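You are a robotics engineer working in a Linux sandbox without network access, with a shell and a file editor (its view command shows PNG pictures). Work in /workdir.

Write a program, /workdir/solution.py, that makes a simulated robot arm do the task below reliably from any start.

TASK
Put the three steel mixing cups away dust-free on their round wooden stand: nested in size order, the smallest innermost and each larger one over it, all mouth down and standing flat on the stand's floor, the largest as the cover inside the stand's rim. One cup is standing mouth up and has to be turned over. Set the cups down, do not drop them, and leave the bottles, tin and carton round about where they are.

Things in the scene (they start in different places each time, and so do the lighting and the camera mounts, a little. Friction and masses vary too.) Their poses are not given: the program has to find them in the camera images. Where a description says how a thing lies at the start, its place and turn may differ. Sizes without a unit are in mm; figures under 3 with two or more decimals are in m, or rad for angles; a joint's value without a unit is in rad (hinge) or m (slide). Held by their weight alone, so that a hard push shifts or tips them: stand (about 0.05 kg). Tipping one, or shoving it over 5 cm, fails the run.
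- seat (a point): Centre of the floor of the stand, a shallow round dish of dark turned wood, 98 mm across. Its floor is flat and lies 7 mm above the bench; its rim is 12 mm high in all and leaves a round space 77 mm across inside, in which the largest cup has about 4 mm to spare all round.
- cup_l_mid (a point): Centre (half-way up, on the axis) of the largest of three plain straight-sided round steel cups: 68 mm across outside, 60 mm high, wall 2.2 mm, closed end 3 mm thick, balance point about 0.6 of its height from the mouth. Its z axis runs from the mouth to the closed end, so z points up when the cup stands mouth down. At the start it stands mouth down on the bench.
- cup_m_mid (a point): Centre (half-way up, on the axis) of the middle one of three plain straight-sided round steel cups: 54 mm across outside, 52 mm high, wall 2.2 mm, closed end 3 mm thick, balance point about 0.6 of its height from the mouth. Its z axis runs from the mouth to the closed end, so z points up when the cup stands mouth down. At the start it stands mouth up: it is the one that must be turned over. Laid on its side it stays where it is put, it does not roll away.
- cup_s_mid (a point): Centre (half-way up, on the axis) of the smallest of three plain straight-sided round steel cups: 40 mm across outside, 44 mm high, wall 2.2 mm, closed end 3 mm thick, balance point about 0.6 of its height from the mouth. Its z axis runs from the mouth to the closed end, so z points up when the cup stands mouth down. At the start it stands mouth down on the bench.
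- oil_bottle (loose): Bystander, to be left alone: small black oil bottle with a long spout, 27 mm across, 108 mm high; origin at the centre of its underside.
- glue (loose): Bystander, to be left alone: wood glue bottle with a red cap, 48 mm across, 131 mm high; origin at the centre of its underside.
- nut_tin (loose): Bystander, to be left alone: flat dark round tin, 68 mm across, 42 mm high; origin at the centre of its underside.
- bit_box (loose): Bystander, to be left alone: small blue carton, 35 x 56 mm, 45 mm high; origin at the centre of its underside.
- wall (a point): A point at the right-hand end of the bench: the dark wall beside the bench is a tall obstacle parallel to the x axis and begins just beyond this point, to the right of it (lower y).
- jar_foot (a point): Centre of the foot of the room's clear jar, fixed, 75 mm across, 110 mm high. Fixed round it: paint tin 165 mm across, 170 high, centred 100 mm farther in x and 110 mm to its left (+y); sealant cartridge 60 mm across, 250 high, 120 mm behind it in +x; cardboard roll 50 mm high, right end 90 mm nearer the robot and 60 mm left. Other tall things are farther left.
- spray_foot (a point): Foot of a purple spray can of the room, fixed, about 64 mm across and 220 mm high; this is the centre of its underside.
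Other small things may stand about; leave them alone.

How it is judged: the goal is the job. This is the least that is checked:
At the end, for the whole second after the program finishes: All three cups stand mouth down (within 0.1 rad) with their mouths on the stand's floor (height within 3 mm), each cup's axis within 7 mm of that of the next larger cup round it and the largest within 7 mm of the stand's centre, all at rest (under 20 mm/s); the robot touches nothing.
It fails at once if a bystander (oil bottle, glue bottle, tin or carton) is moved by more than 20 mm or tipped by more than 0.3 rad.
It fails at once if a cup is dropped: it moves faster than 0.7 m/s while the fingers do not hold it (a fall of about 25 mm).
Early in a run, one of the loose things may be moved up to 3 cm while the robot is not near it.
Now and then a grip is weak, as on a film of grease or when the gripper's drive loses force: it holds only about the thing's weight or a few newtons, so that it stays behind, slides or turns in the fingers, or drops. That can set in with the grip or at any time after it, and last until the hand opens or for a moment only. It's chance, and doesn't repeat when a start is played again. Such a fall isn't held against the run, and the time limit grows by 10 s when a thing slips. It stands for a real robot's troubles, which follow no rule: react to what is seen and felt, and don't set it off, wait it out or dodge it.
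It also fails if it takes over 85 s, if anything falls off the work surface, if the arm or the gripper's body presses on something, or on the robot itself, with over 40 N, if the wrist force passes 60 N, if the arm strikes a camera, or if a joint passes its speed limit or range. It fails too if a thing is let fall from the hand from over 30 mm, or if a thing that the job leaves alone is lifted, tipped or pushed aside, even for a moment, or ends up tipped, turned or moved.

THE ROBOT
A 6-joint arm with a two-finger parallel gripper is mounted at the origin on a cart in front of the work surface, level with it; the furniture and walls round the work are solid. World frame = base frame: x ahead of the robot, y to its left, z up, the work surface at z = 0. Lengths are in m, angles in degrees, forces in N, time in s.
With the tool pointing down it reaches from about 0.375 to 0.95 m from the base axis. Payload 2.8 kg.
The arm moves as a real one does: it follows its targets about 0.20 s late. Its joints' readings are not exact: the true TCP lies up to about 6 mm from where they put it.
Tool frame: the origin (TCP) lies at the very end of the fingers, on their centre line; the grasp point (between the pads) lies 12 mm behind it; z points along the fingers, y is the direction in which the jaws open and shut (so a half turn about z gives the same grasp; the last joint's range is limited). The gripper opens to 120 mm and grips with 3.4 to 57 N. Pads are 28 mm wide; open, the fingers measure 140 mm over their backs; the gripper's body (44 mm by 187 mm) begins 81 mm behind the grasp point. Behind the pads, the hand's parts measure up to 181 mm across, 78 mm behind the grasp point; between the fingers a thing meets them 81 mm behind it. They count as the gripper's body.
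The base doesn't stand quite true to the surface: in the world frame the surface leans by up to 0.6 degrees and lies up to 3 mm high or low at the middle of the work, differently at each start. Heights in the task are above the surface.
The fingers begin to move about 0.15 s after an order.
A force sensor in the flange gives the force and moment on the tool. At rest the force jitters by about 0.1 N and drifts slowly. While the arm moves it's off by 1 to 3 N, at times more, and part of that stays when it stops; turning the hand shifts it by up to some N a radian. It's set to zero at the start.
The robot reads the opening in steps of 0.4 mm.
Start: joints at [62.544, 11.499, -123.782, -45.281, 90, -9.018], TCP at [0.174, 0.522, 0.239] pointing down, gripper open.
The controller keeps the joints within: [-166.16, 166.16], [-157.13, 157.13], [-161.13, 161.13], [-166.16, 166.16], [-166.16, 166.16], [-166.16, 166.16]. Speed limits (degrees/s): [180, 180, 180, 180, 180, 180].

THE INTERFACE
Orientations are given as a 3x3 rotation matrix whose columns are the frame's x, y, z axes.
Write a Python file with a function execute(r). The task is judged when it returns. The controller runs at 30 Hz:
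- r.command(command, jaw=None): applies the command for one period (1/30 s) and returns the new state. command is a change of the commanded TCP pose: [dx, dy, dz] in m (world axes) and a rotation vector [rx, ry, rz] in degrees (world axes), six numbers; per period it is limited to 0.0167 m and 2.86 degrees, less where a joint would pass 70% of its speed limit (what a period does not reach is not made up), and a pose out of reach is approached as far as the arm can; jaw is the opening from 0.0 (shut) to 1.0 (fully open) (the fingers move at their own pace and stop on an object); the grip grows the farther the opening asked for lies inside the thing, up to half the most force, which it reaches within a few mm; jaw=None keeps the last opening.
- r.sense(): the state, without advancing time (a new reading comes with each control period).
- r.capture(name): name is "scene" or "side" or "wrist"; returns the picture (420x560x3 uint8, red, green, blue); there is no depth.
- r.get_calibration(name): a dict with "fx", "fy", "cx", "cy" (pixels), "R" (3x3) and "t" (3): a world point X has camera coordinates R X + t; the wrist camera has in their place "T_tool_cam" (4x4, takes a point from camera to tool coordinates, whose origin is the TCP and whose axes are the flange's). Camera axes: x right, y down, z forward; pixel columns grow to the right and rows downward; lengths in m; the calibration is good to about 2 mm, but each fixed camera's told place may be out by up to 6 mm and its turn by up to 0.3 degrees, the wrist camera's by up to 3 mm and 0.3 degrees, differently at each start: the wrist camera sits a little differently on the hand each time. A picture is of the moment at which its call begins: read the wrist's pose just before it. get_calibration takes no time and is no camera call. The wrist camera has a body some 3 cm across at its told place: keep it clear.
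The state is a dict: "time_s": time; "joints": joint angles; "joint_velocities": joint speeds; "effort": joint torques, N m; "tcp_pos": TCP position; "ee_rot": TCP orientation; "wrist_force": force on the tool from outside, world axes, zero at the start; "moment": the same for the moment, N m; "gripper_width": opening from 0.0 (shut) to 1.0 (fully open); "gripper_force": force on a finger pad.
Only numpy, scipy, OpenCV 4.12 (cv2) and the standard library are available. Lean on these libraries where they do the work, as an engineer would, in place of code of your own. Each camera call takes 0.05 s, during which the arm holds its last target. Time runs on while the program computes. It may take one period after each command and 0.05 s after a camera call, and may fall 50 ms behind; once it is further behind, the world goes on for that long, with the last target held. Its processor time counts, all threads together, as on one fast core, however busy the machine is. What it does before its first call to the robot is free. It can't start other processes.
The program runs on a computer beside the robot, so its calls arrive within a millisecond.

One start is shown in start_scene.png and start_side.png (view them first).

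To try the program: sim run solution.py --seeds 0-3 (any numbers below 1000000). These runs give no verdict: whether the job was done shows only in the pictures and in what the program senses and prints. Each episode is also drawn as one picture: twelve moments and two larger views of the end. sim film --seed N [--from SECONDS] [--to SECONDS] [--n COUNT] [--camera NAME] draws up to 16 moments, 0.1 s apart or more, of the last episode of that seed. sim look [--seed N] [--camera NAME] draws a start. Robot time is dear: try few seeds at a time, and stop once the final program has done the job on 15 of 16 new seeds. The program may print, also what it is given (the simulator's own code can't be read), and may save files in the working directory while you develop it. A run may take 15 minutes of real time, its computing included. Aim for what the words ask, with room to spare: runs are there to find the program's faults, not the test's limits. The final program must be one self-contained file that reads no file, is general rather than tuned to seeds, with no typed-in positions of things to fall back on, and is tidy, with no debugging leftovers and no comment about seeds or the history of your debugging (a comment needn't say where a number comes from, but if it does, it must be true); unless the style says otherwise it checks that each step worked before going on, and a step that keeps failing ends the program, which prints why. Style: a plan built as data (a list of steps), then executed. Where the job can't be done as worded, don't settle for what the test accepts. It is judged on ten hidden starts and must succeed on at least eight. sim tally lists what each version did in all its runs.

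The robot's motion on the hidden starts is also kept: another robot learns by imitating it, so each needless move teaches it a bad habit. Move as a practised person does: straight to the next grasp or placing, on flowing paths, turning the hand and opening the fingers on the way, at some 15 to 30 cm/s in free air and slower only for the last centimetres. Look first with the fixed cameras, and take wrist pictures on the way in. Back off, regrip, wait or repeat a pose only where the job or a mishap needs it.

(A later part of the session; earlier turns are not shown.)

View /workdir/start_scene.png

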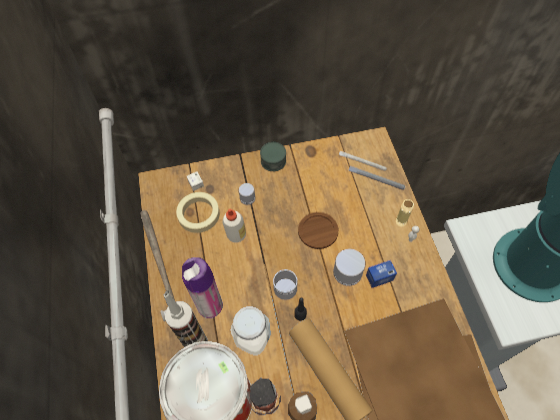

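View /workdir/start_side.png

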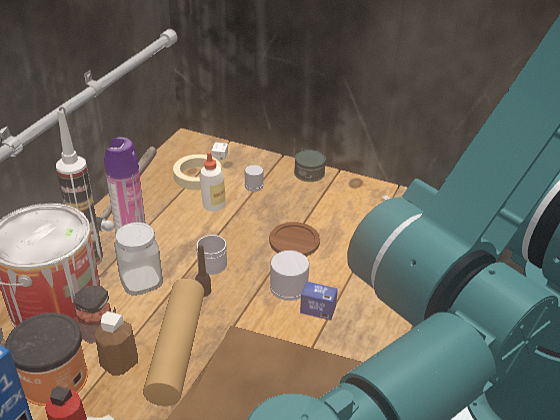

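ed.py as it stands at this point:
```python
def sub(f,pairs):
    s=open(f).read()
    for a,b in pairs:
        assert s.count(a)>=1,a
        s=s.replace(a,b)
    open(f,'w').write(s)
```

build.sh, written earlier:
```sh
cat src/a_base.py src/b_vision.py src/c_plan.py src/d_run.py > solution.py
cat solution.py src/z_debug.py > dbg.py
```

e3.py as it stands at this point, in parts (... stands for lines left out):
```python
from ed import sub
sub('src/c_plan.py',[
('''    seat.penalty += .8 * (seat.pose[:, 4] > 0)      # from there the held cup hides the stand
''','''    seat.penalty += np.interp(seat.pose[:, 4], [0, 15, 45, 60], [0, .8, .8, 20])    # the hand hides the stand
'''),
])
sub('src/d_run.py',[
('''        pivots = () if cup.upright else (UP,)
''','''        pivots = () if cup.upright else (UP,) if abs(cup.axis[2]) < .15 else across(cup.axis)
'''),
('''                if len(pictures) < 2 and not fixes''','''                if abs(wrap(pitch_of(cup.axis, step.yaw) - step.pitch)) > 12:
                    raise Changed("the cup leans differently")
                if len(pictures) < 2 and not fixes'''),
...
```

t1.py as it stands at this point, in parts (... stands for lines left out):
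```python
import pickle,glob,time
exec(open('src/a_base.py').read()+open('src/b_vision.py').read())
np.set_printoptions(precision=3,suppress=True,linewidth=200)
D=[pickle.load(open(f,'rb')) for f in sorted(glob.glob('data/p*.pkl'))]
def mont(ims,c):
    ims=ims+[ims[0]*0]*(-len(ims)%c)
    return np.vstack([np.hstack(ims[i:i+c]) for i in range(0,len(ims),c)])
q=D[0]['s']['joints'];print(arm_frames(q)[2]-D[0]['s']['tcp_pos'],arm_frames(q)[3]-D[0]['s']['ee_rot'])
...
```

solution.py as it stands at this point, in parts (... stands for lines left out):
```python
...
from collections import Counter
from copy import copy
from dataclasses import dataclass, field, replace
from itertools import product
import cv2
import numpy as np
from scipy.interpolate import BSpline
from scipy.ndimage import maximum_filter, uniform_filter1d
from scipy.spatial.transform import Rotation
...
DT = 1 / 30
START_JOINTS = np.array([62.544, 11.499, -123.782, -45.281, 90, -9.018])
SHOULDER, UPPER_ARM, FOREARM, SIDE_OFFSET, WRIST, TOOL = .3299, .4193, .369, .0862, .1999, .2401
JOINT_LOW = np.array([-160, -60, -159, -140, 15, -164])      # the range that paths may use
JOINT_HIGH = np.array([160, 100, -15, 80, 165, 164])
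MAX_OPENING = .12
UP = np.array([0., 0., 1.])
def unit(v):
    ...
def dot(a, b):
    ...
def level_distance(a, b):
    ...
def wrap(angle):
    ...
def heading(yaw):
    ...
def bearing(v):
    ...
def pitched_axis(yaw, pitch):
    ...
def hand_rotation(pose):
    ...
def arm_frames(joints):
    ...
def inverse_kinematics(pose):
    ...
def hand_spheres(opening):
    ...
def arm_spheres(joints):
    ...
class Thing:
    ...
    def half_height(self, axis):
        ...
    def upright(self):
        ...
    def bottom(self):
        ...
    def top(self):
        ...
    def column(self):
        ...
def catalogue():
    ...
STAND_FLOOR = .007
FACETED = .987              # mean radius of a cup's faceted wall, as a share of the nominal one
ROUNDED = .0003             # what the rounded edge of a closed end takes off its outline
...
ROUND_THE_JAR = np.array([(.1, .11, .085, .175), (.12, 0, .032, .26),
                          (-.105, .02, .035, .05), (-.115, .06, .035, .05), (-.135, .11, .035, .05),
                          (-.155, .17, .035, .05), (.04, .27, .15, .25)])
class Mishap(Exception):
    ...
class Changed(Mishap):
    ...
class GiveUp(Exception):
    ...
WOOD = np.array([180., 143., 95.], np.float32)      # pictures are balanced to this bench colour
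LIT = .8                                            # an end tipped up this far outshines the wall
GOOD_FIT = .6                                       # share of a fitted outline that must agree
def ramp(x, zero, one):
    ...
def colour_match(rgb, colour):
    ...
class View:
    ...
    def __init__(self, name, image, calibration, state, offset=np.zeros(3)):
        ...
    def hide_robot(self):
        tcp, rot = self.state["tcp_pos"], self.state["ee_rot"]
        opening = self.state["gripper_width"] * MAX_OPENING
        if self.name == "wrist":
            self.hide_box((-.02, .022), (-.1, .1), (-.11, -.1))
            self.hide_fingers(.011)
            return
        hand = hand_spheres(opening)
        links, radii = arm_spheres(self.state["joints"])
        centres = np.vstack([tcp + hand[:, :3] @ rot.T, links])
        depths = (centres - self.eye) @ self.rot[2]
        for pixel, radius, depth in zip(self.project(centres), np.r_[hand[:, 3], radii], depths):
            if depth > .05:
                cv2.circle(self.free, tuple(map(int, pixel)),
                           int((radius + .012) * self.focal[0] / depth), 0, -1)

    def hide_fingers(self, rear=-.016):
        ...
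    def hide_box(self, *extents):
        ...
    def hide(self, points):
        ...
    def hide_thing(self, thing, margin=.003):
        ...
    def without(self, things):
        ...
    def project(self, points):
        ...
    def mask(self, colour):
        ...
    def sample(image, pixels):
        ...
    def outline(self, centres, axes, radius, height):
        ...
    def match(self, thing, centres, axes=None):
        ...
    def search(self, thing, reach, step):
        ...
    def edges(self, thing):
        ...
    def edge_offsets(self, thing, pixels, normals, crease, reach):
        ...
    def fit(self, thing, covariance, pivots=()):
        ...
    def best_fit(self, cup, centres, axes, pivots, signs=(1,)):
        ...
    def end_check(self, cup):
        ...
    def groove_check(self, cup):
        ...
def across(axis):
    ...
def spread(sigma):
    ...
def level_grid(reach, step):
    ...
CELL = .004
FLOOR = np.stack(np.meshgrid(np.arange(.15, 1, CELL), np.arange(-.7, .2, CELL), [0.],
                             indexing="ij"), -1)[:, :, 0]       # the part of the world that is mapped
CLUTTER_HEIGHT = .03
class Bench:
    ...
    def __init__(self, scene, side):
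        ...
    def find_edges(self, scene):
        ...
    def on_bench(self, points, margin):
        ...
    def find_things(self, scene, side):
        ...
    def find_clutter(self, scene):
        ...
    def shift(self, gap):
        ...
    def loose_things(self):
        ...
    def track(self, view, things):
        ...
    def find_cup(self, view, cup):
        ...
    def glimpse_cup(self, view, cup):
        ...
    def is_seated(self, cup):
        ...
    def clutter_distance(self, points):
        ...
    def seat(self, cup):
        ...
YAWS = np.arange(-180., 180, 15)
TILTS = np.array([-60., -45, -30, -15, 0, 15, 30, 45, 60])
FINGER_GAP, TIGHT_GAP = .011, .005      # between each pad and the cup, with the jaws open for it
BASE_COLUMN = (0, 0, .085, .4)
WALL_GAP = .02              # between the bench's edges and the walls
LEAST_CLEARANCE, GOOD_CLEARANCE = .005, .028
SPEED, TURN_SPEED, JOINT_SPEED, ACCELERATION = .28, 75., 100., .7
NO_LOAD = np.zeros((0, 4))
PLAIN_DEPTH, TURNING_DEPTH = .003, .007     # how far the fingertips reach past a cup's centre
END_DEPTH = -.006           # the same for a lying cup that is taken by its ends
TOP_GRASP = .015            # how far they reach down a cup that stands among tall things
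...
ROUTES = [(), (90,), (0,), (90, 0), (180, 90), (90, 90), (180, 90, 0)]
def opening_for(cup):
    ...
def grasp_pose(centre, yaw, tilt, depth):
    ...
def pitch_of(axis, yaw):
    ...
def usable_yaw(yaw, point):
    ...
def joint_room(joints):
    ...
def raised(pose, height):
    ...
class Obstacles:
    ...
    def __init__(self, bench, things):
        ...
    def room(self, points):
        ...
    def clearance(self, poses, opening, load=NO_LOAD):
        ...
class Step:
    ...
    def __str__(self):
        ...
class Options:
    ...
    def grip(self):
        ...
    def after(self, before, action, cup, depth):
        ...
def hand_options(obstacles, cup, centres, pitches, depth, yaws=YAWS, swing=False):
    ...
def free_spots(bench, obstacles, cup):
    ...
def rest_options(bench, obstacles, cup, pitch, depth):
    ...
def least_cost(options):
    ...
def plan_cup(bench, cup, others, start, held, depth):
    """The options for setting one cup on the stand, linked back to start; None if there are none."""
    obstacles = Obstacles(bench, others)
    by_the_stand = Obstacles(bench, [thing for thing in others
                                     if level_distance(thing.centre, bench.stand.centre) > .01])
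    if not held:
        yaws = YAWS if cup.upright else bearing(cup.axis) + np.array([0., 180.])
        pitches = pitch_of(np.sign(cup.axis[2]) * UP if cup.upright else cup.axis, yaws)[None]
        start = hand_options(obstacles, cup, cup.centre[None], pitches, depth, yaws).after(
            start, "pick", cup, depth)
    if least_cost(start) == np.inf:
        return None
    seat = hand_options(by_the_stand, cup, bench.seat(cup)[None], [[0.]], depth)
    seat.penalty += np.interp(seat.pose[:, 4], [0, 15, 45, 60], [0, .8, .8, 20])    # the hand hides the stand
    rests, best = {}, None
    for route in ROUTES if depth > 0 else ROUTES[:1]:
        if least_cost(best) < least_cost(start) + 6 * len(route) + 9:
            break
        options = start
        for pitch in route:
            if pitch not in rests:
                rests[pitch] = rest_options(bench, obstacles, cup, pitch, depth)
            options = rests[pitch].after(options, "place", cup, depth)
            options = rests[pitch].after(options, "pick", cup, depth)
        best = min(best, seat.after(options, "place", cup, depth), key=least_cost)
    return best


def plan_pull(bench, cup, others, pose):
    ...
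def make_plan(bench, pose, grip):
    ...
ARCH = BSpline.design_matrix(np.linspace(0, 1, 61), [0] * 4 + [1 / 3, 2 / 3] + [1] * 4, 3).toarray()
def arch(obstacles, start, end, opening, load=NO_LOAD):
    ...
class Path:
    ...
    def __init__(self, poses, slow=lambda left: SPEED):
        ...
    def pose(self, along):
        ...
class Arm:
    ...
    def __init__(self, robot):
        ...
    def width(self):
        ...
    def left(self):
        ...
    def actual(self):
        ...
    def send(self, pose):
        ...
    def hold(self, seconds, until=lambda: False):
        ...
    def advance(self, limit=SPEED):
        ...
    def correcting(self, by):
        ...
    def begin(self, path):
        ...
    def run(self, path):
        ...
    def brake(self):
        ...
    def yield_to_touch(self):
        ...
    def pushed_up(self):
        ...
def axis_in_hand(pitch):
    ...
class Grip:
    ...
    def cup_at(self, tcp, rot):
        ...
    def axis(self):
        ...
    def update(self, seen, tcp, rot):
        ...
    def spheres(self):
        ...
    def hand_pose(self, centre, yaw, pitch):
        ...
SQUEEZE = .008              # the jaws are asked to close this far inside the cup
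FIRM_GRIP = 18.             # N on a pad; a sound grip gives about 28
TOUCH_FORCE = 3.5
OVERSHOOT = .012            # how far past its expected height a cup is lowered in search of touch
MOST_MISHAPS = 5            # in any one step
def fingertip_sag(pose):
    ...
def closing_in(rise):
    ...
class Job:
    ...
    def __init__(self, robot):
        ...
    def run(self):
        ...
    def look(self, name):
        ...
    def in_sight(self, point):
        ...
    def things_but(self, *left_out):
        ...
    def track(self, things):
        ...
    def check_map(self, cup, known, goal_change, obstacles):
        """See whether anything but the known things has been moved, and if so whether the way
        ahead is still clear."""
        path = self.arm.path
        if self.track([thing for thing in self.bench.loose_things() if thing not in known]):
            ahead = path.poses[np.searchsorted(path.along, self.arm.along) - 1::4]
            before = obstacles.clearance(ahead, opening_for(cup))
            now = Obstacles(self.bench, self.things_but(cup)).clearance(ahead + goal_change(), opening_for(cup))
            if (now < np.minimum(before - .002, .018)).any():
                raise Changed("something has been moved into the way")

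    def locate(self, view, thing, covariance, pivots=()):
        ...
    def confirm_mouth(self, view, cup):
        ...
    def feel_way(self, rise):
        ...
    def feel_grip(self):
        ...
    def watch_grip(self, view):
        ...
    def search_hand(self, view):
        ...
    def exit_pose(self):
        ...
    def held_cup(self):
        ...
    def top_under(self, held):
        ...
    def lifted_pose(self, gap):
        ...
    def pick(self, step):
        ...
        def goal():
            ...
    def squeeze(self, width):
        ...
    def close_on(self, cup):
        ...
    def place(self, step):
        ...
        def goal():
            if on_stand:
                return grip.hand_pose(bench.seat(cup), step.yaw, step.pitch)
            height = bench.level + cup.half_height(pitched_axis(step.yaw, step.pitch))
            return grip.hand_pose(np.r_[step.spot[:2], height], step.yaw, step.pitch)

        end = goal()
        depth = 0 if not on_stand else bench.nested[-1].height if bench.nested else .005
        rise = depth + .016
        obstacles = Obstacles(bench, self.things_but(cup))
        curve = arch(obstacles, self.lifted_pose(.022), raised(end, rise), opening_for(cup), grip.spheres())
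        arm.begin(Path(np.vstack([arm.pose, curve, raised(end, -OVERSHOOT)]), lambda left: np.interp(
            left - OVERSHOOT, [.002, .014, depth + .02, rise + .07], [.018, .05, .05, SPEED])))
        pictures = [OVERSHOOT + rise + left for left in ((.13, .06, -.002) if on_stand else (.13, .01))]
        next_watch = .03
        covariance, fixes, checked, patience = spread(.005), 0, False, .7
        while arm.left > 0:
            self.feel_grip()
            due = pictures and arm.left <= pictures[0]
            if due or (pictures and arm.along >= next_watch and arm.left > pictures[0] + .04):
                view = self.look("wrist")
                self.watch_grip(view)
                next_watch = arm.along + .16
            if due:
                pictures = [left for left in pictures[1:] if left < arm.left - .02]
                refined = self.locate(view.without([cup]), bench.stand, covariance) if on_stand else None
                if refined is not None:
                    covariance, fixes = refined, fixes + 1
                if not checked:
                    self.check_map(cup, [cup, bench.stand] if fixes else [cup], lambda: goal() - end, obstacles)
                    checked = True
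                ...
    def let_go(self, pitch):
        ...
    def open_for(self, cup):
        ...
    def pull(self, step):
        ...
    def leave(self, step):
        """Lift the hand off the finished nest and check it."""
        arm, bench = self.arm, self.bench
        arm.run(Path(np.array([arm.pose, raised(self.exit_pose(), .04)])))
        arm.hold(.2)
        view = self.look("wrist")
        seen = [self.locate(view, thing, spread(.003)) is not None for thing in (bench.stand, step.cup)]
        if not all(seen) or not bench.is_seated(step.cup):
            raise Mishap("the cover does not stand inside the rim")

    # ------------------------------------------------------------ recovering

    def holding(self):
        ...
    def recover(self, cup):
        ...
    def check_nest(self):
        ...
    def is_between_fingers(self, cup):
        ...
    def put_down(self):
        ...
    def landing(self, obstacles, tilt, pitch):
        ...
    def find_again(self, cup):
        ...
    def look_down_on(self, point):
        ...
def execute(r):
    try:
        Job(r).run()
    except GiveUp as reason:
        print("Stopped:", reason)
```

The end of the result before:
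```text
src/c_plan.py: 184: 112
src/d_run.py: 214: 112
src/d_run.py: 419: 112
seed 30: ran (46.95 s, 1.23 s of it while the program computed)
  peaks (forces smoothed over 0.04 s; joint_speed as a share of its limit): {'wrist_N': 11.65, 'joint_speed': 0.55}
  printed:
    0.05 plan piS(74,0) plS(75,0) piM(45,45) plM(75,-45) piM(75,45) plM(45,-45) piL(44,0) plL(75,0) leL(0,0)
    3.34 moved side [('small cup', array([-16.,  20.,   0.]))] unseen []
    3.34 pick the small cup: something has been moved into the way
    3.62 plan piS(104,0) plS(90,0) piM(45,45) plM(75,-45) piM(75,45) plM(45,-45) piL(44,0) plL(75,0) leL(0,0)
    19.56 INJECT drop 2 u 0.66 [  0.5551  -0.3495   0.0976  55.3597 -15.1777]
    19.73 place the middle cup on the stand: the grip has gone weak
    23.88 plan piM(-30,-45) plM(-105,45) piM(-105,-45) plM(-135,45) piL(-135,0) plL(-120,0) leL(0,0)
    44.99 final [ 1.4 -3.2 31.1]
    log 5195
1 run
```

```bash
cd /workdir && cat > e5.py <<'E'
from ed import sub
sub('src/c_plan.py',[('''    seat.penalty += np.interp(seat.pose[:, 4], [0, 15, 45, 60], [0, .8, .8, 20])    # the hand hides the stand
''','''    # Tilted this way the hand hides more and more of the stand from the wrist camera.
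    seat.penalty += np.interp(seat.pose[:, 4], [0, 15, 45, 60], [0, .8, .8, 20])
''')])
sub('src/d_run.py',[
('''            now = Obstacles(self.bench, self.things_but(cup)).clearance(ahead + goal_change(), opening_for(cup))
''','''            obstacles = Obstacles(self.bench, self.things_but(cup))
            now = obstacles.clearance(ahead + goal_change(), opening_for(cup))
'''),
('''                    self.check_map(cup, [cup, bench.stand] if fixes else [cup], lambda: goal() - end, obstacles)
''','''                    known = [cup, bench.stand] if fixes else [cup]
                    self.check_map(cup, known, lambda: goal() - end, obstacles)
'''),
('except GiveUp as reason:','except (GiveUp, Mishap) as reason:'),
])
sub('src/b_vision.py',[('''        tcp, rot = self.state["tcp_pos"], self.state["ee_rot"]
        opening = self.state["gripper_width"] * MAX_OPENING
        if self.name == "wrist":
            self.hide_box((-.02, .022), (-.1, .1), (-.11, -.1))
            self.hide_fingers(.011)
            return
        hand = hand_spheres(opening)
''','''        if self.name == "wrist":
            self.hide_box((-.02, .022), (-.1, .1), (-.11, -.1))
            self.hide_fingers(.011)
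            return
        tcp, rot = self.state["tcp_pos"], self.state["ee_rot"]
        hand = hand_spheres(self.state["gripper_width"] * MAX_OPENING)
''')])
E
python3 e5.py; sh build.sh; python3 - <<'E'
import ast,re,collections
s=open('solution.py').read();t=ast.parse(s)
names=collections.Counter(re.findall(r'[A-Za-z_]\w*',s))
for n in ast.walk(t):
    if isinstance(n,(ast.FunctionDef,ast.ClassDef)) and names[n.name]<2: print('unused def',n.name)
    if isinstance(n,ast.Name) and isinstance(n.ctx,ast.Store) and names[n.id]<2: print('unused',n.id)
    if isinstance(n,ast.alias) and names[n.asname or n.name]<2: print('import',n.name)
    if isinstance(n,ast.FunctionDef):
        st={x.id for x in ast.walk(n) if isinstance(x,ast.Name) and isinstance(x.ctx,ast.Store)}|{a.arg for a in n.args.args}
        ld={x.id for x in ast.walk(n) if isinstance(x,ast.Name) and isinstance(x.ctx,ast.Load)}
        if st-ld-{'_','self'}: print(n.name,st-ld-{'_','self'})
E
grep -n "print\|seed" solution.py; sed -n '/^class Job/,/def exit_pose/p' solution.py | head -40;  python3 t3.py 66 2 | grep -E "FAIL|room" | cut -c1-150
```

```text
unused def execute
shift {'offset'}
unused def __str__
1190:                print(f"{step}: {mishap}")
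1647:        print("Stopped:", reason)
class Job:
    """Carries out plans, checks each step and recovers from mishaps."""

    def __init__(self, robot):
        self.robot = robot
        self.arm = Arm(robot)
        self.offsets = {}
        self.bench = Bench(self.look("scene"), self.look("side"))
        self.offsets = self.bench.offsets
        self.grip = None
        self.aligned = False        # whether the map has been tied to the wrist camera yet
        self.outdated = False       # whether something has been moved since the plan was made

    def run(self):
        plan, mishaps = [], Counter()
        while True:
            if not plan or self.outdated:
                plan, self.outdated = make_plan(self.bench, self.arm.pose, self.grip), False
            step = plan.pop(0)
            try:
                getattr(self, step.action)(step)
                if step.action == "leave":
                    return
            except Mishap as mishap:
                print(f"{step}: {mishap}")
                self.arm.brake()
                plan = []
                mishaps[str(step)] += 1
                if not isinstance(mishap, Changed):
                    self.recover(step.cup)
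                if mishaps[str(step)] > MOST_MISHAPS:
                    raise GiveUp(f"'{step}' keeps failing: {mishap}") from None

    # ------------------------------------------------------------ looking

    def look(self, name):
        state = self.robot.sense()
        return View(name, self.robot.capture(name), self.robot.get_calibration(name), state,
                    self.offsets.get(name, np.zeros(3)))
```

```bash
cd /workdir && python3 - <<'E'
from ed import sub
sub('src/d_run.py',[('''            raise Mishap("the cover does not stand inside the rim")
''','''            raise Mishap("the cover does not stand inside the rim")
        offset = level_distance(step.cup.centre, bench.stand.centre)
        print(f"Done: the cover stands {offset * 1000:.1f} mm from the stand's centre")
''')])
E
sh build.sh; md5sum solution.py; sim run solution.py --seeds 100-103
```

```text
1c12f2de99e95974a6d828076e4b7026  solution.py
seed 100: ran (34.84 s, 0.68 s of it while the program computed)
  peaks (forces smoothed over 0.04 s; joint_speed as a share of its limit): {'wrist_N': 20.8, 'joint_speed': 0.45}
  printed:
    place the middle cup on the stand: the grip has gone weak
    place the middle cup on the stand: the grip has gone weak
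    Done: the cover stands 1.9 mm from the stand's centre
seed 101: ran (35.63 s, 0.79 s of it while the program computed)
  peaks (forces smoothed over 0.04 s; joint_speed as a share of its limit): {'wrist_N': 18.5, 'joint_speed': 0.41}
  printed:
    place the small cup on the stand: the grip has gone weak
    Done: the cover stands 1.1 mm from the stand's centre
seed 102: ran (31.35 s, 0.62 s of it while the program computed)
  peaks (forces smoothed over 0.04 s; joint_speed as a share of its limit): {'wrist_N': 13.14, 'joint_speed': 0.5}
  printed:
    place the small cup on the stand: the grip has gone weak
    Done: the cover stands 1.7 mm from the stand's centre
seed 103: ran (30.62 s, 0.33 s of it while the program computed)
  peaks (forces smoothed over 0.04 s; joint_speed as a share of its limit): {'wrist_N': 31.23, 'joint_speed': 0.55}
  printed:
    Done: the cover stands 0.6 mm from the stand's centre
seed 100 drawn, picture: /workdir/pics/film_61_100.png
seed 101 drawn, picture: /workdir/pics/film_61_101.png
seed 102 drawn, picture: /workdir/pics/film_61_102.png
seed 103 drawn, picture: /workdir/pics/film_61_103.png
4 run
```

View /workdir/pics/film_61_100.png

```bash
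cd /workdir && sim run solution.py --seeds 104-109
```

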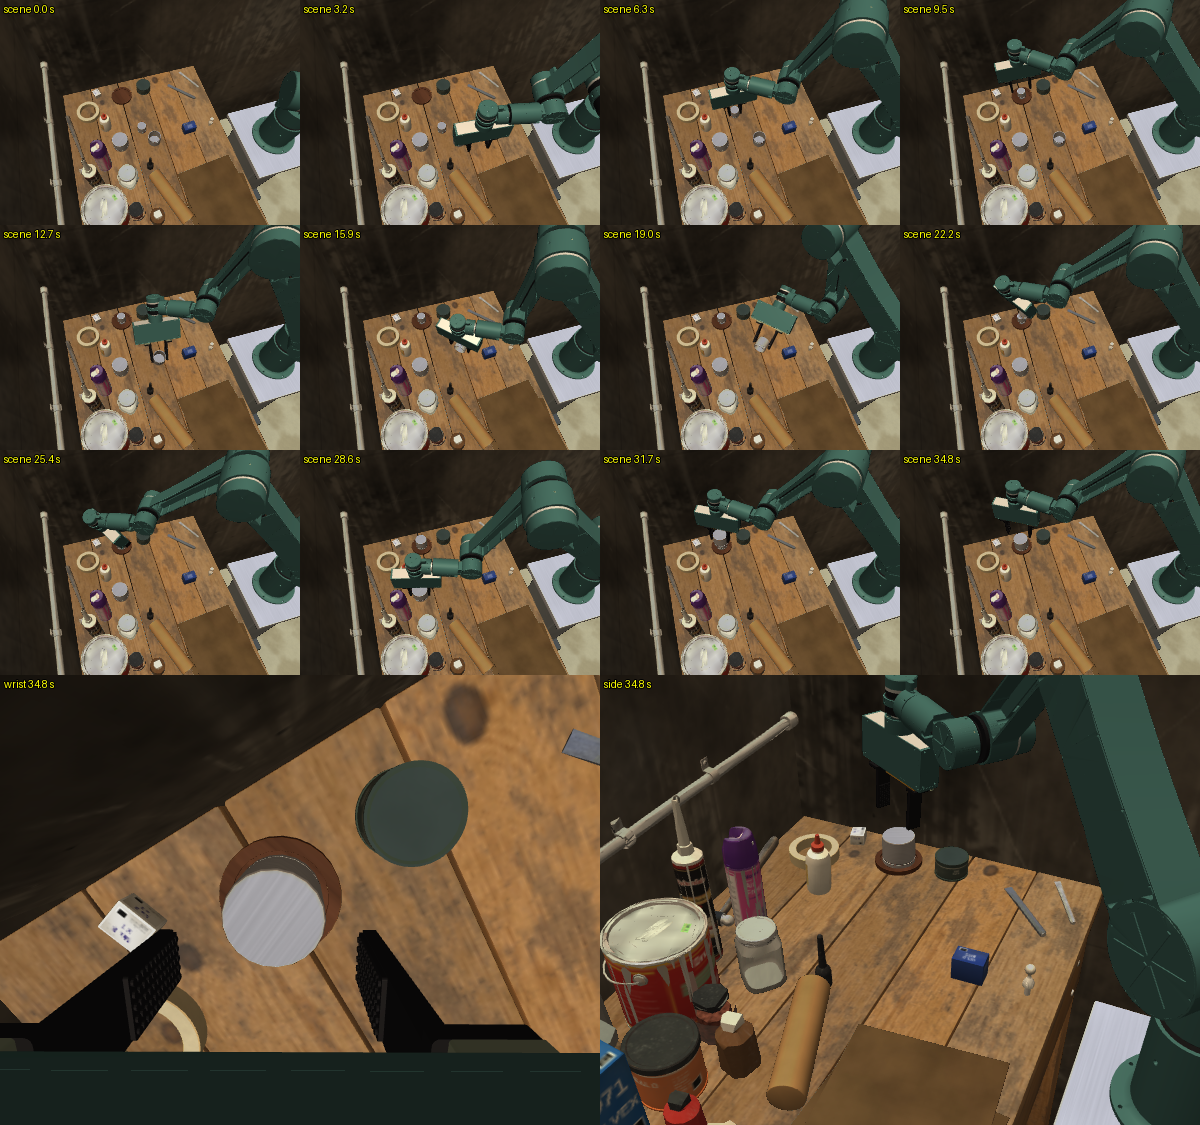

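```text
seed 104: ran (30.06 s, 0.68 s of it while the program computed)
  peaks (forces smoothed over 0.04 s; joint_speed as a share of its limit): {'wrist_N': 16.36, 'joint_speed': 0.55}
  printed:
    Done: the cover stands 2.0 mm from the stand's centre
seed 105: ran (31.63 s, 0.6 s of it while the program computed)
  peaks (forces smoothed over 0.04 s; joint_speed as a share of its limit): {'wrist_N': 21.04, 'joint_speed': 0.41}
  printed:
    Done: the cover stands 1.7 mm from the stand's centre
seed 106: ran (30.83 s, 0.6 s of it while the program computed)
  peaks (forces smoothed over 0.04 s; joint_speed as a share of its limit): {'wrist_N': 16.02, 'joint_speed': 0.41}
  printed:
    pick the middle cup: something has been moved into the way
    Done: the cover stands 1.9 mm from the stand's centre
seed 107: ran (30.98 s, 0.58 s of it while the program computed)
  peaks (forces smoothed over 0.04 s; joint_speed as a share of its limit): {'wrist_N': 17.34, 'joint_speed': 0.4}
  printed:
    Done: the cover stands 2.1 mm from the stand's centre
seed 108: ran (33.34 s, 1.26 s of it while the program computed)
  peaks (forces smoothed over 0.04 s; joint_speed as a share of its limit): {'wrist_N': 27.1, 'joint_speed': 0.55}
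  printed:
    Done: the cover stands 1.0 mm from the stand's centre
seed 109: ran (29.27 s, 0.5 s of it while the program computed)
  peaks (forces smoothed over 0.04 s; joint_speed as a share of its limit): {'wrist_N': 17.89, 'joint_speed': 0.48}
  printed:
    Done: the cover stands 1.5 mm from the stand's centre
seed 104 drawn, picture: /workdir/pics/film_67_104.png
seed 105 drawn, picture: /workdir/pics/film_67_105.png
seed 106 drawn, picture: /workdir/pics/film_67_106.png
seed 107 drawn, picture: /workdir/pics/film_67_107.png
seed 108 drawn, picture: /workdir/pics/film_67_108.png
seed 109 drawn, picture: /workdir/pics/film_67_109.png
6 run
```

```bash
cd /workdir && sim run solution.py --seeds 110-115; sim tally | tail -12; md5sum solution.py
```

```text
seed 110: ran (33.33 s, 2.13 s of it while the program computed)
  peaks (forces smoothed over 0.04 s; joint_speed as a share of its limit): {'wrist_N': 27.64, 'joint_speed': 0.44}
  printed:
    Done: the cover stands 1.1 mm from the stand's centre
seed 111: ran (29.1 s, 0.55 s of it while the program computed)
  peaks (forces smoothed over 0.04 s; joint_speed as a share of its limit): {'wrist_N': 29.16, 'joint_speed': 0.49}
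  printed:
    Done: the cover stands 1.5 mm from the stand's centre
seed 112: ran (41.15 s, 1.23 s of it while the program computed)
  peaks (forces smoothed over 0.04 s; joint_speed as a share of its limit): {'wrist_N': 18.75, 'joint_speed': 0.46}
  printed:
    pick the small cup: something has been moved into the way
    place the middle cup on the stand: the stand is not where it was expected
    Done: the cover stands 1.1 mm from the stand's centre
seed 113: ran (35.32 s, 0.45 s of it while the program computed)
  peaks (forces smoothed over 0.04 s; joint_speed as a share of its limit): {'wrist_N': 30.3, 'joint_speed': 0.42}
  printed:
    place the middle cup on the stand: the stand is not where it was expected
    Done: the cover stands 0.5 mm from the stand's centre
seed 114: ran (30.53 s, 0.45 s of it while the program computed)
  peaks (forces smoothed over 0.04 s; joint_speed as a share of its limit): {'wrist_N': 10.59, 'joint_speed': 0.41}
  printed:
    Done: the cover stands 1.7 mm from the stand's centre
seed 115: ran (42.01 s, 1.66 s of it while the program computed)
  peaks (forces smoothed over 0.04 s; joint_speed as a share of its limit): {'wrist_N': 13.23, 'joint_speed': 0.54}
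  printed:
    place the middle cup on the stand: the grip has gone weak
    Done: the cover stands 1.9 mm from the stand's centre
seed 110 drawn, picture: /workdir/pics/film_73_110.png
seed 111 drawn, picture: /workdir/pics/film_73_111.png
seed 112 drawn, picture: /workdir/pics/film_73_112.png
seed 113 drawn, picture: /workdir/pics/film_73_113.png
seed 114 drawn, picture: /workdir/pics/film_73_114.png
seed 115 drawn, picture: /workdir/pics/film_73_115.png
6 run
version 8, drop.py: 6 runs, on seeds 13-18; peak wrist force 29 N, highest fall 59 mm, largest shift of a thing to be left alone 4 mm
version 9, grease.py: 3 runs, on seeds 19-21; peak wrist force 26 N, highest fall 16 mm, largest shift of a thing to be left alone 4 mm
version 10, drop.py: 4 runs, on seeds 22-25; peak wrist force 24 N, highest fall 41 mm, largest shift of a thing to be left alone 4 mm
version 11, d1.py: 1 runs, on seeds 23; peak wrist force 37 N, highest fall 28 mm, largest shift of a thing to be left alone 4 mm
version 12, d2.py: 1 runs, on seeds 18; peak wrist force 28 N, highest fall 60 mm, largest shift of a thing to be left alone 4 mm
version 13, d1.py: 2 runs, on seeds 26-27; peak wrist force 28 N, highest fall 44 mm, largest shift of a thing to be left alone 4 mm
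version 14, d1.py: 1 runs, on seeds 27; peak wrist force 29 N, highest fall 0 mm, largest shift of a thing to be left alone 4 mm
version 15, d1.py: 1 runs, on seeds 28; peak wrist force 14 N, highest fall 9 mm, largest shift of a thing to be left alone 4 mm
version 16, d1.py: 1 runs, on seeds 29; peak wrist force 24 N, highest fall 30 mm, largest shift of a thing to be left alone 4 mm
version 17, d1.py: 1 runs, on seeds 30; peak wrist force 21 N, highest fall 14 mm, largest shift of a thing to be left alone 4 mm
version 18, d1.py: 1 runs, on seeds 30; peak wrist force 12 N, highest fall 14 mm, largest shift of a thing to be left alone 4 mm
version 19, solution.py as it stands: 16 runs, on seeds 100-115; peak wrist force 31 N, highest fall 0 mm, largest shift of a thing to be left alone 4 mm
1c12f2de99e95974a6d828076e4b7026  solution.py
```

```bash
cd /workdir && sim film --seed 113 --from 15 --to 24 --n 16 --camera wrist; sim film --seed 112 --from 17 --to 28 --n 16 --camera wrist
```

```text
picture: /workdir/pics/part_0_113.png
picture: /workdir/pics/part_1_112.png
```

View /workdir/pics/part_0_113.png

View /workdir/pics/part_1_112.png

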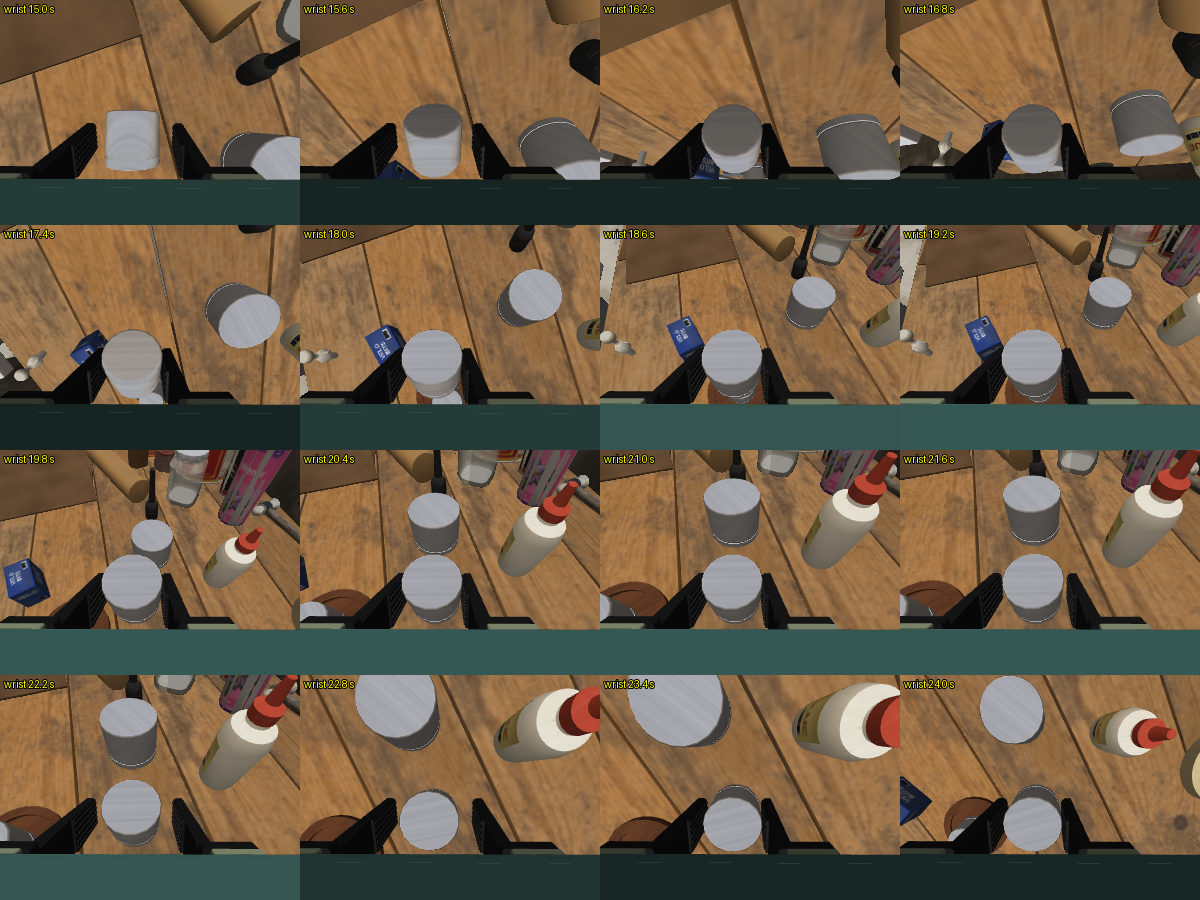

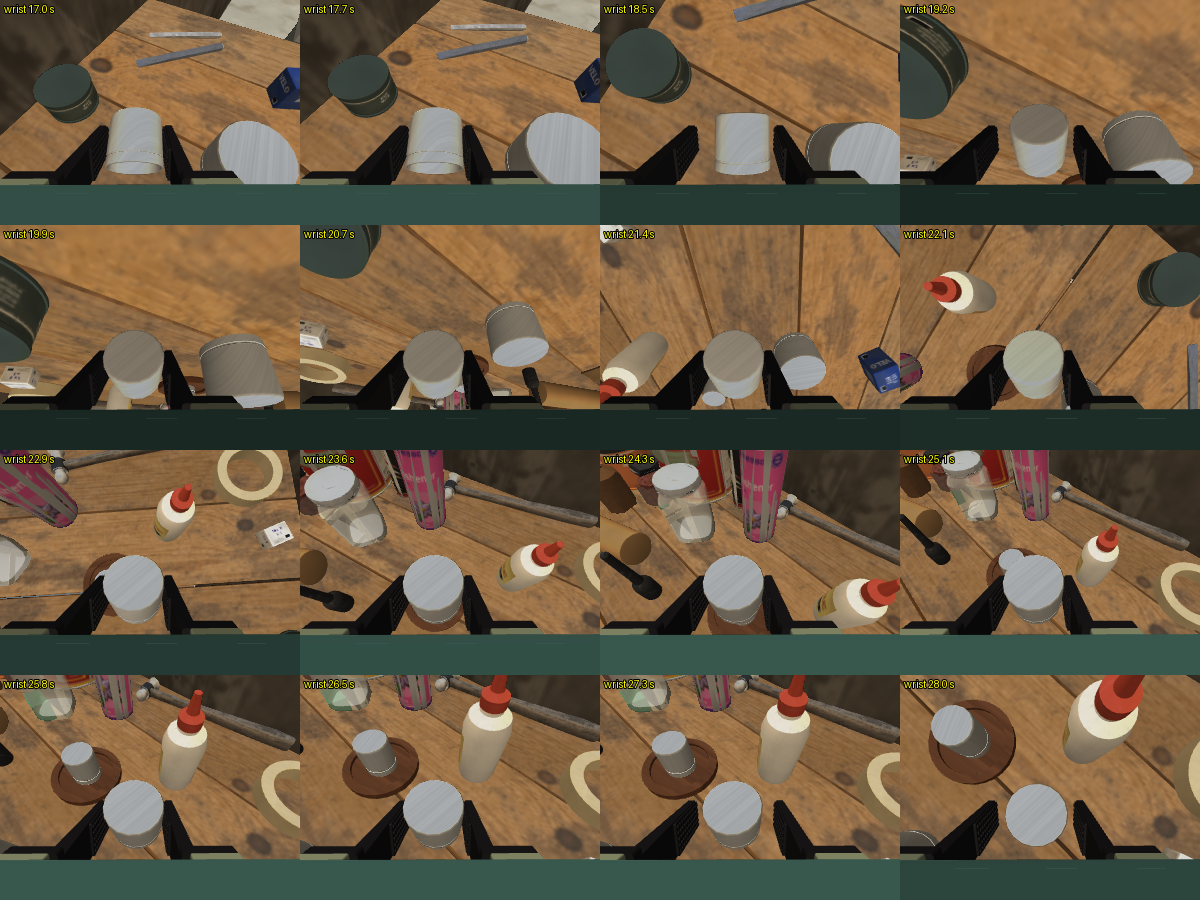

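```bash
cd /workdir && python3 - <<'E'
import glob,re,numpy as np
for f in sorted(glob.glob('logs/*.txt')+glob.glob('old/*.txt')):
    L=open(f).read().split('\n');plan=[];last=None;cur=None;out=[]
    for l in L+['0 # end x']:
        m=re.match(r'\S+ plan (.*)',l)
        if m: plan=m.group(1).split()
        if re.match(r'\S+ # (pick|place|leave|pull|end x)',l):
            if cur and cur[1]:
                p=cur[1][-1][0]
                if last is not None and 'M' in cur[0]: out.append('%s->%s d%.1f n%d q%s'%(last[1],cur[0],np.linalg.norm((p-last[0])[:2])*1e3,len(cur[1]),[q for _,q in cur[1]]))
                last=(p,cur[0])
            s=plan.pop(0) if plan else '?'
            cur=(s,[]) if 'on the stand' in l else None
        m=re.match(r'\S+ #  fit stand \[(.*?)\].* q (\S+)',l)
        if m and cur and float(m.group(2))>=.6: cur[1].append((np.array(m.group(1).split(),float),float(m.group(2))))
    for o in out: print(f[-8:-4],o)
E
for p in .8 2.5 4; do sed "s/\[0, .8, .8, 20\]/[0, .8, $p, 20]/" solution.py > s_.py; sed "s/solution.py/s_.py/" t3.py > t3_.py; python3 t3_.py 66 2 | grep -E '^[0-9]+ [0-9]' | awk -v p=$p '{n++;T+=$3; k=0; for(i=4;i<=NF;i++) if($i~/^plM/){k++;l=$i}; if(l~/,(30|45)\|/)a++; if(k>2)b++} END{print p,n,"mean time",T/n,"plus tilt",a,"extra transfers",b}'; done
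```

```text
0557 plS(30,0)->plM(60,-45) d1.3 n1 q[0.98]
0557 plM(60,-45)->plM(75,-15) d2.0 n3 q[0.98, 1.0, 0.98]
2194 plS(105,0)->plM(45,-45) d3.7 n3 q[0.7, 0.97, 0.97]
2194 plM(45,-45)->plM(29,-60) d6.4 n2 q[1.0, 0.89]
4094 plS(45,0)->plM(-60,-45) d3.4 n3 q[1.0, 1.0, 0.96]
4477 plS(89,0)->plM(44,45) d1.5 n2 q[0.94, 1.0]
5195 plS(90,0)->plM(45,-45) d2.0 n4 q[0.77, 0.87, 0.97, 1.0]
5195 plM(45,-45)->plM(-135,45) d2.8 n2 q[0.88, 0.63]
5384 plS(30,0)->plM(45,45) d1.5 n2 q[0.96, 0.9]
6251 plS(29,0)->plM(-60,-45) d0.9 n3 q[1.0, 0.98, 0.85]
7866 plS(59,0)->plM(30,-45) d1.3 n3 q[1.0, 1.0, 1.0]
8112 plS(-105,0)->plM(-105,0) d0.3 n3 q[0.7, 0.93, 1.0]
8731 plS(45,0)->plM(-150,-45) d8.2 n3 q[0.96, 1.0, 0.98]
9138 plS(60,0)->plM(45,45) d2.1 n2 q[0.96, 1.0]
9385 plS(45,0)->plM(-29,-45) d1.6 n3 q[0.77, 1.0, 0.96]
9636 plS(-90,0)->plM(-135,-45) d5.2 n3 q[0.73, 1.0, 1.0]
0424 plS(45,0)->plM(60,45) d1.8 n2 q[1.0, 0.97]
0557 plS(30,0)->plM(60,-45) d1.2 n2 q[1.0, 1.0]
1229 plS(-45,0)->plM(-75,-45) d4.7 n3 q[0.6, 1.0, 0.98]
1406 plS(29,0)->plM(44,45) d1.6 n2 q[1.0, 0.9]
1598 plS(-15,0)->plM(-105,-45) d5.8 n3 q[0.98, 0.94, 0.94]
2087 plS(60,0)->plM(0,-45) d4.9 n2 q[0.97, 0.96]
3154 plS(90,0)->plM(-120,-45) d8.5 n1 q[0.89]
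4114 plS(-15,0)->plM(-135,-45) d1.6 n2 q[1.0, 0.98]
5094 plS(90,0)->plM(60,-45) d2.0 n2 q[1.0, 0.98]
5535 plS(45,30)->plM(0,-45) d1.5 n3 q[1.0, 0.97, 0.92]
5863 plS(59,0)->plM(44,45) d0.8 n2 q[1.0, 0.9]
7301 plS(30,0)->plM(-135,-45) d2.2 n3 q[1.0, 1.0, 0.85]
7449 plS(75,0)->plM(75,-45) d2.9 n2 q[0.97, 0.94]
7450 plS(-105,0)->plM(-135,-45) d2.6 n2 q[1.0, 0.96]
8343 plS(75,0)->plM(44,0) d1.5 n3 q[0.98, 0.98, 0.97]
8493 plS(-29,0)->plM(-44,-45) d0.6 n3 q[0.93, 1.0, 0.96]
9706 plS(-120,0)->plM(-135,-45) d2.5 n2 q[0.88, 0.92]
9949 plS(59,0)->plM(59,-45) d2.9 n3 q[1.0, 1.0, 1.0]
.8 66 mean time 18.653 plus tilt 21 extra transfers 13
2.5 66 mean time 18.8682 plus tilt 4 extra transfers 14
4 66 mean time 18.8682 plus tilt 1 extra transfers 14
```

```bash
cd /workdir && sed -i 's/\[0, .8, .8, 20\]/[0, .8, 4, 20]/' src/c_plan.py && sh build.sh && rm -f s_.py t3_.py d1.py d2.py && python3 t3.py 116 1 | grep -E "FAIL|room" | cut -c1-80; md5sum solution.py; sim run solution.py --seeds 200-204
```

```text
105 there is no room to bring the middle cup to the stand {'spr': array([ 0.755,
260181d4b8b610d680a0dff39512a75e  solution.py
seed 200: ran (32.01 s, 0.72 s of it while the program computed)
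  peaks (forces smoothed over 0.04 s; joint_speed as a share of its limit): {'wrist_N': 29.98, 'joint_speed': 0.51}
  printed:
    place the small cup on the stand: the grip has gone weak
    Done: the cover stands 1.0 mm from the stand's centre
seed 201: ran (33.57 s, 1.49 s of it while the program computed)
  peaks (forces smoothed over 0.04 s; joint_speed as a share of its limit): {'wrist_N': 25.59, 'joint_speed': 0.47}
  printed:
    Done: the cover stands 0.8 mm from the stand's centre
seed 202: ran (35.91 s, 1.06 s of it while the program computed)
  peaks (forces smoothed over 0.04 s; joint_speed as a share of its limit): {'wrist_N': 26.16, 'joint_speed': 0.53}
  printed:
    Done: the cover stands 0.4 mm from the stand's centre
seed 203: ran (31.8 s, 0.42 s of it while the program computed)
  peaks (forces smoothed over 0.04 s; joint_speed as a share of its limit): {'wrist_N': 24.84, 'joint_speed': 0.41}
  printed:
    place the large cup on the stand: the grip has gone weak
    Done: the cover stands 0.9 mm from the stand's centre
seed 204: ran (29.73 s, 0.3 s of it while the program computed)
  peaks (forces smoothed over 0.04 s; joint_speed as a share of its limit): {'wrist_N': 26.91, 'joint_speed': 0.55}
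  printed:
    Done: the cover stands 0.4 mm from the stand's centre
seed 200 drawn, picture: /workdir/pics/film_78_200.png
seed 201 drawn, picture: /workdir/pics/film_78_201.png
seed 202 drawn, picture: /workdir/pics/film_78_202.png
seed 203 drawn, picture: /workdir/pics/film_78_203.png
seed 204 drawn, picture: /workdir/pics/film_78_204.png
5 run
```

```bash
cd /workdir && sim run solution.py --seeds 205-210 | grep -v drawn
```

```text
seed 205: ran (30.06 s, 0.72 s of it while the program computed)
  peaks (forces smoothed over 0.04 s; joint_speed as a share of its limit): {'wrist_N': 18.94, 'joint_speed': 0.54}
  printed:
    pick the small cup: something has been moved into the way
    Done: the cover stands 1.8 mm from the stand's centre
seed 206: ran (31.52 s, 0.87 s of it while the program computed)
  peaks (forces smoothed over 0.04 s; joint_speed as a share of its limit): {'wrist_N': 19.82, 'joint_speed': 0.52}
  printed:
    Done: the cover stands 0.5 mm from the stand's centre
seed 207: ran (41.33 s, 1.16 s of it while the program computed)
  peaks (forces smoothed over 0.04 s; joint_speed as a share of its limit): {'wrist_N': 24.08, 'joint_speed': 0.52}
  printed:
    place the middle cup on the bench: the grip has gone weak
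    Done: the cover stands 0.3 mm from the stand's centre
seed 208: ran (34.19 s, 0.92 s of it while the program computed)
  peaks (forces smoothed over 0.04 s; joint_speed as a share of its limit): {'wrist_N': 21.79, 'joint_speed': 0.52}
  printed:
    Done: the cover stands 0.8 mm from the stand's centre
seed 209: ran (30.43 s, 0.6 s of it while the program computed)
  peaks (forces smoothed over 0.04 s; joint_speed as a share of its limit): {'wrist_N': 30.65, 'joint_speed': 0.55}
  printed:
    Done: the cover stands 0.8 mm from the stand's centre
seed 210: ran (33.77 s, 0.62 s of it while the program computed)
  peaks (forces smoothed over 0.04 s; joint_speed as a share of its limit): {'wrist_N': 21.91, 'joint_speed': 0.41}
  printed:
    Done: the cover stands 1.6 mm from the stand's centre
6 run
```

```bash
cd /workdir && sim run solution.py --seeds 211-215 | grep -v drawn; sim tally | tail -2; md5sum solution.py; python3 - <<'E'
import cv2,glob,numpy as np
T=[]
for s in range(200,216):
    im=cv2.imread(glob.glob('pics/film_*_%d.png'%s)[0]);h=im.shape[0]
    t=cv2.resize(im[675:],None,fx=.55,fy=.55,interpolation=cv2.INTER_AREA);cv2.putText(t,str(s),(5,240),0,.7,(0,255,255),2);T.append(t)
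T+=[T[0]*0]*2
cv2.imwrite('m1.png',np.vstack([np.hstack(T[i:i+3]) for i in range(0,18,3)]))
E
```

View /workdir/m1.png

```text
seed 211: ran (31.55 s, 0.72 s of it while the program computed)
  peaks (forces smoothed over 0.04 s; joint_speed as a share of its limit): {'wrist_N': 18.52, 'joint_speed': 0.41}
  printed:
    Done: the cover stands 0.8 mm from the stand's centre
seed 212: ran (30.19 s, 0.86 s of it while the program computed)
  peaks (forces smoothed over 0.04 s; joint_speed as a share of its limit): {'wrist_N': 20.46, 'joint_speed': 0.42}
  printed:
    Done: the cover stands 1.8 mm from the stand's centre
seed 213: ran (32.37 s, 1.52 s of it while the program computed)
  peaks (forces smoothed over 0.04 s; joint_speed as a share of its limit): {'wrist_N': 28.29, 'joint_speed': 0.53}
  printed:
    Done: the cover stands 0.2 mm from the stand's centre
seed 214: ran (35.33 s, 0.91 s of it while the program computed)
  peaks (forces smoothed over 0.04 s; joint_speed as a share of its limit): {'wrist_N': 25.27, 'joint_speed': 0.4}
  printed:
    Done: the cover stands 0.4 mm from the stand's centre
seed 215: ran (32.67 s, 0.54 s of it while the program computed)
  peaks (forces smoothed over 0.04 s; joint_speed as a share of its limit): {'wrist_N': 14.75, 'joint_speed': 0.47}
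  printed:
    Done: the cover stands 1.2 mm from the stand's centre
5 run
version 19, solution.py: 16 runs, on seeds 100-115; peak wrist force 31 N, highest fall 0 mm, largest shift of a thing to be left alone 4 mm
version 20, solution.py as it stands: 16 runs, on seeds 200-215; peak wrist force 31 N, highest fall 0 mm, largest shift of a thing to be left alone 4 mm
260181d4b8b610d680a0dff39512a75e  solution.py
```

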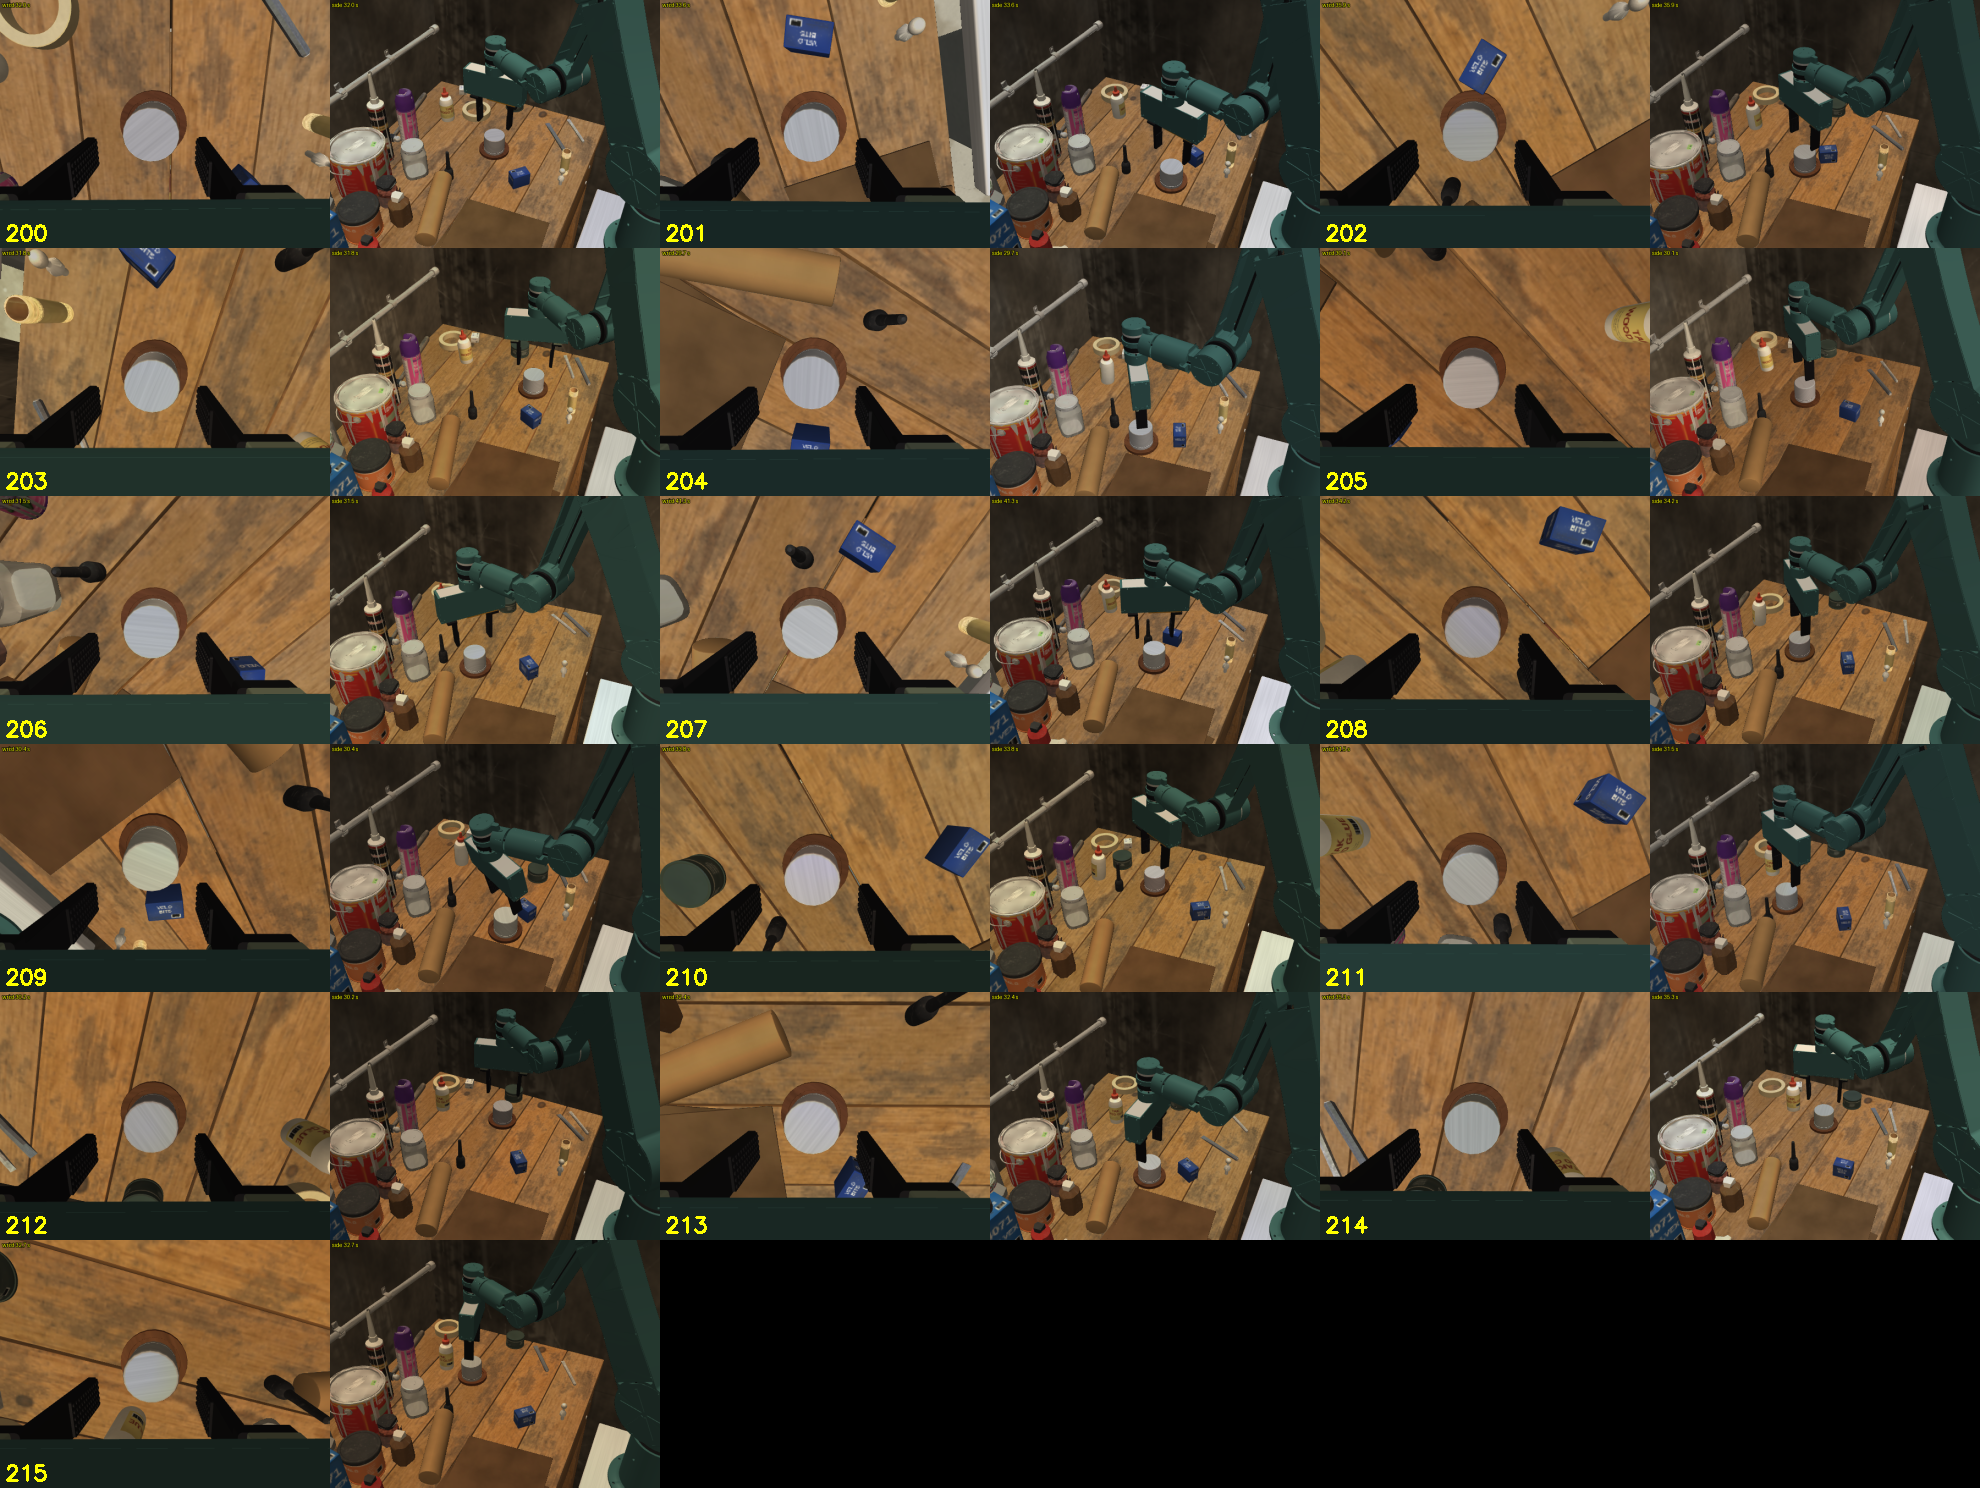

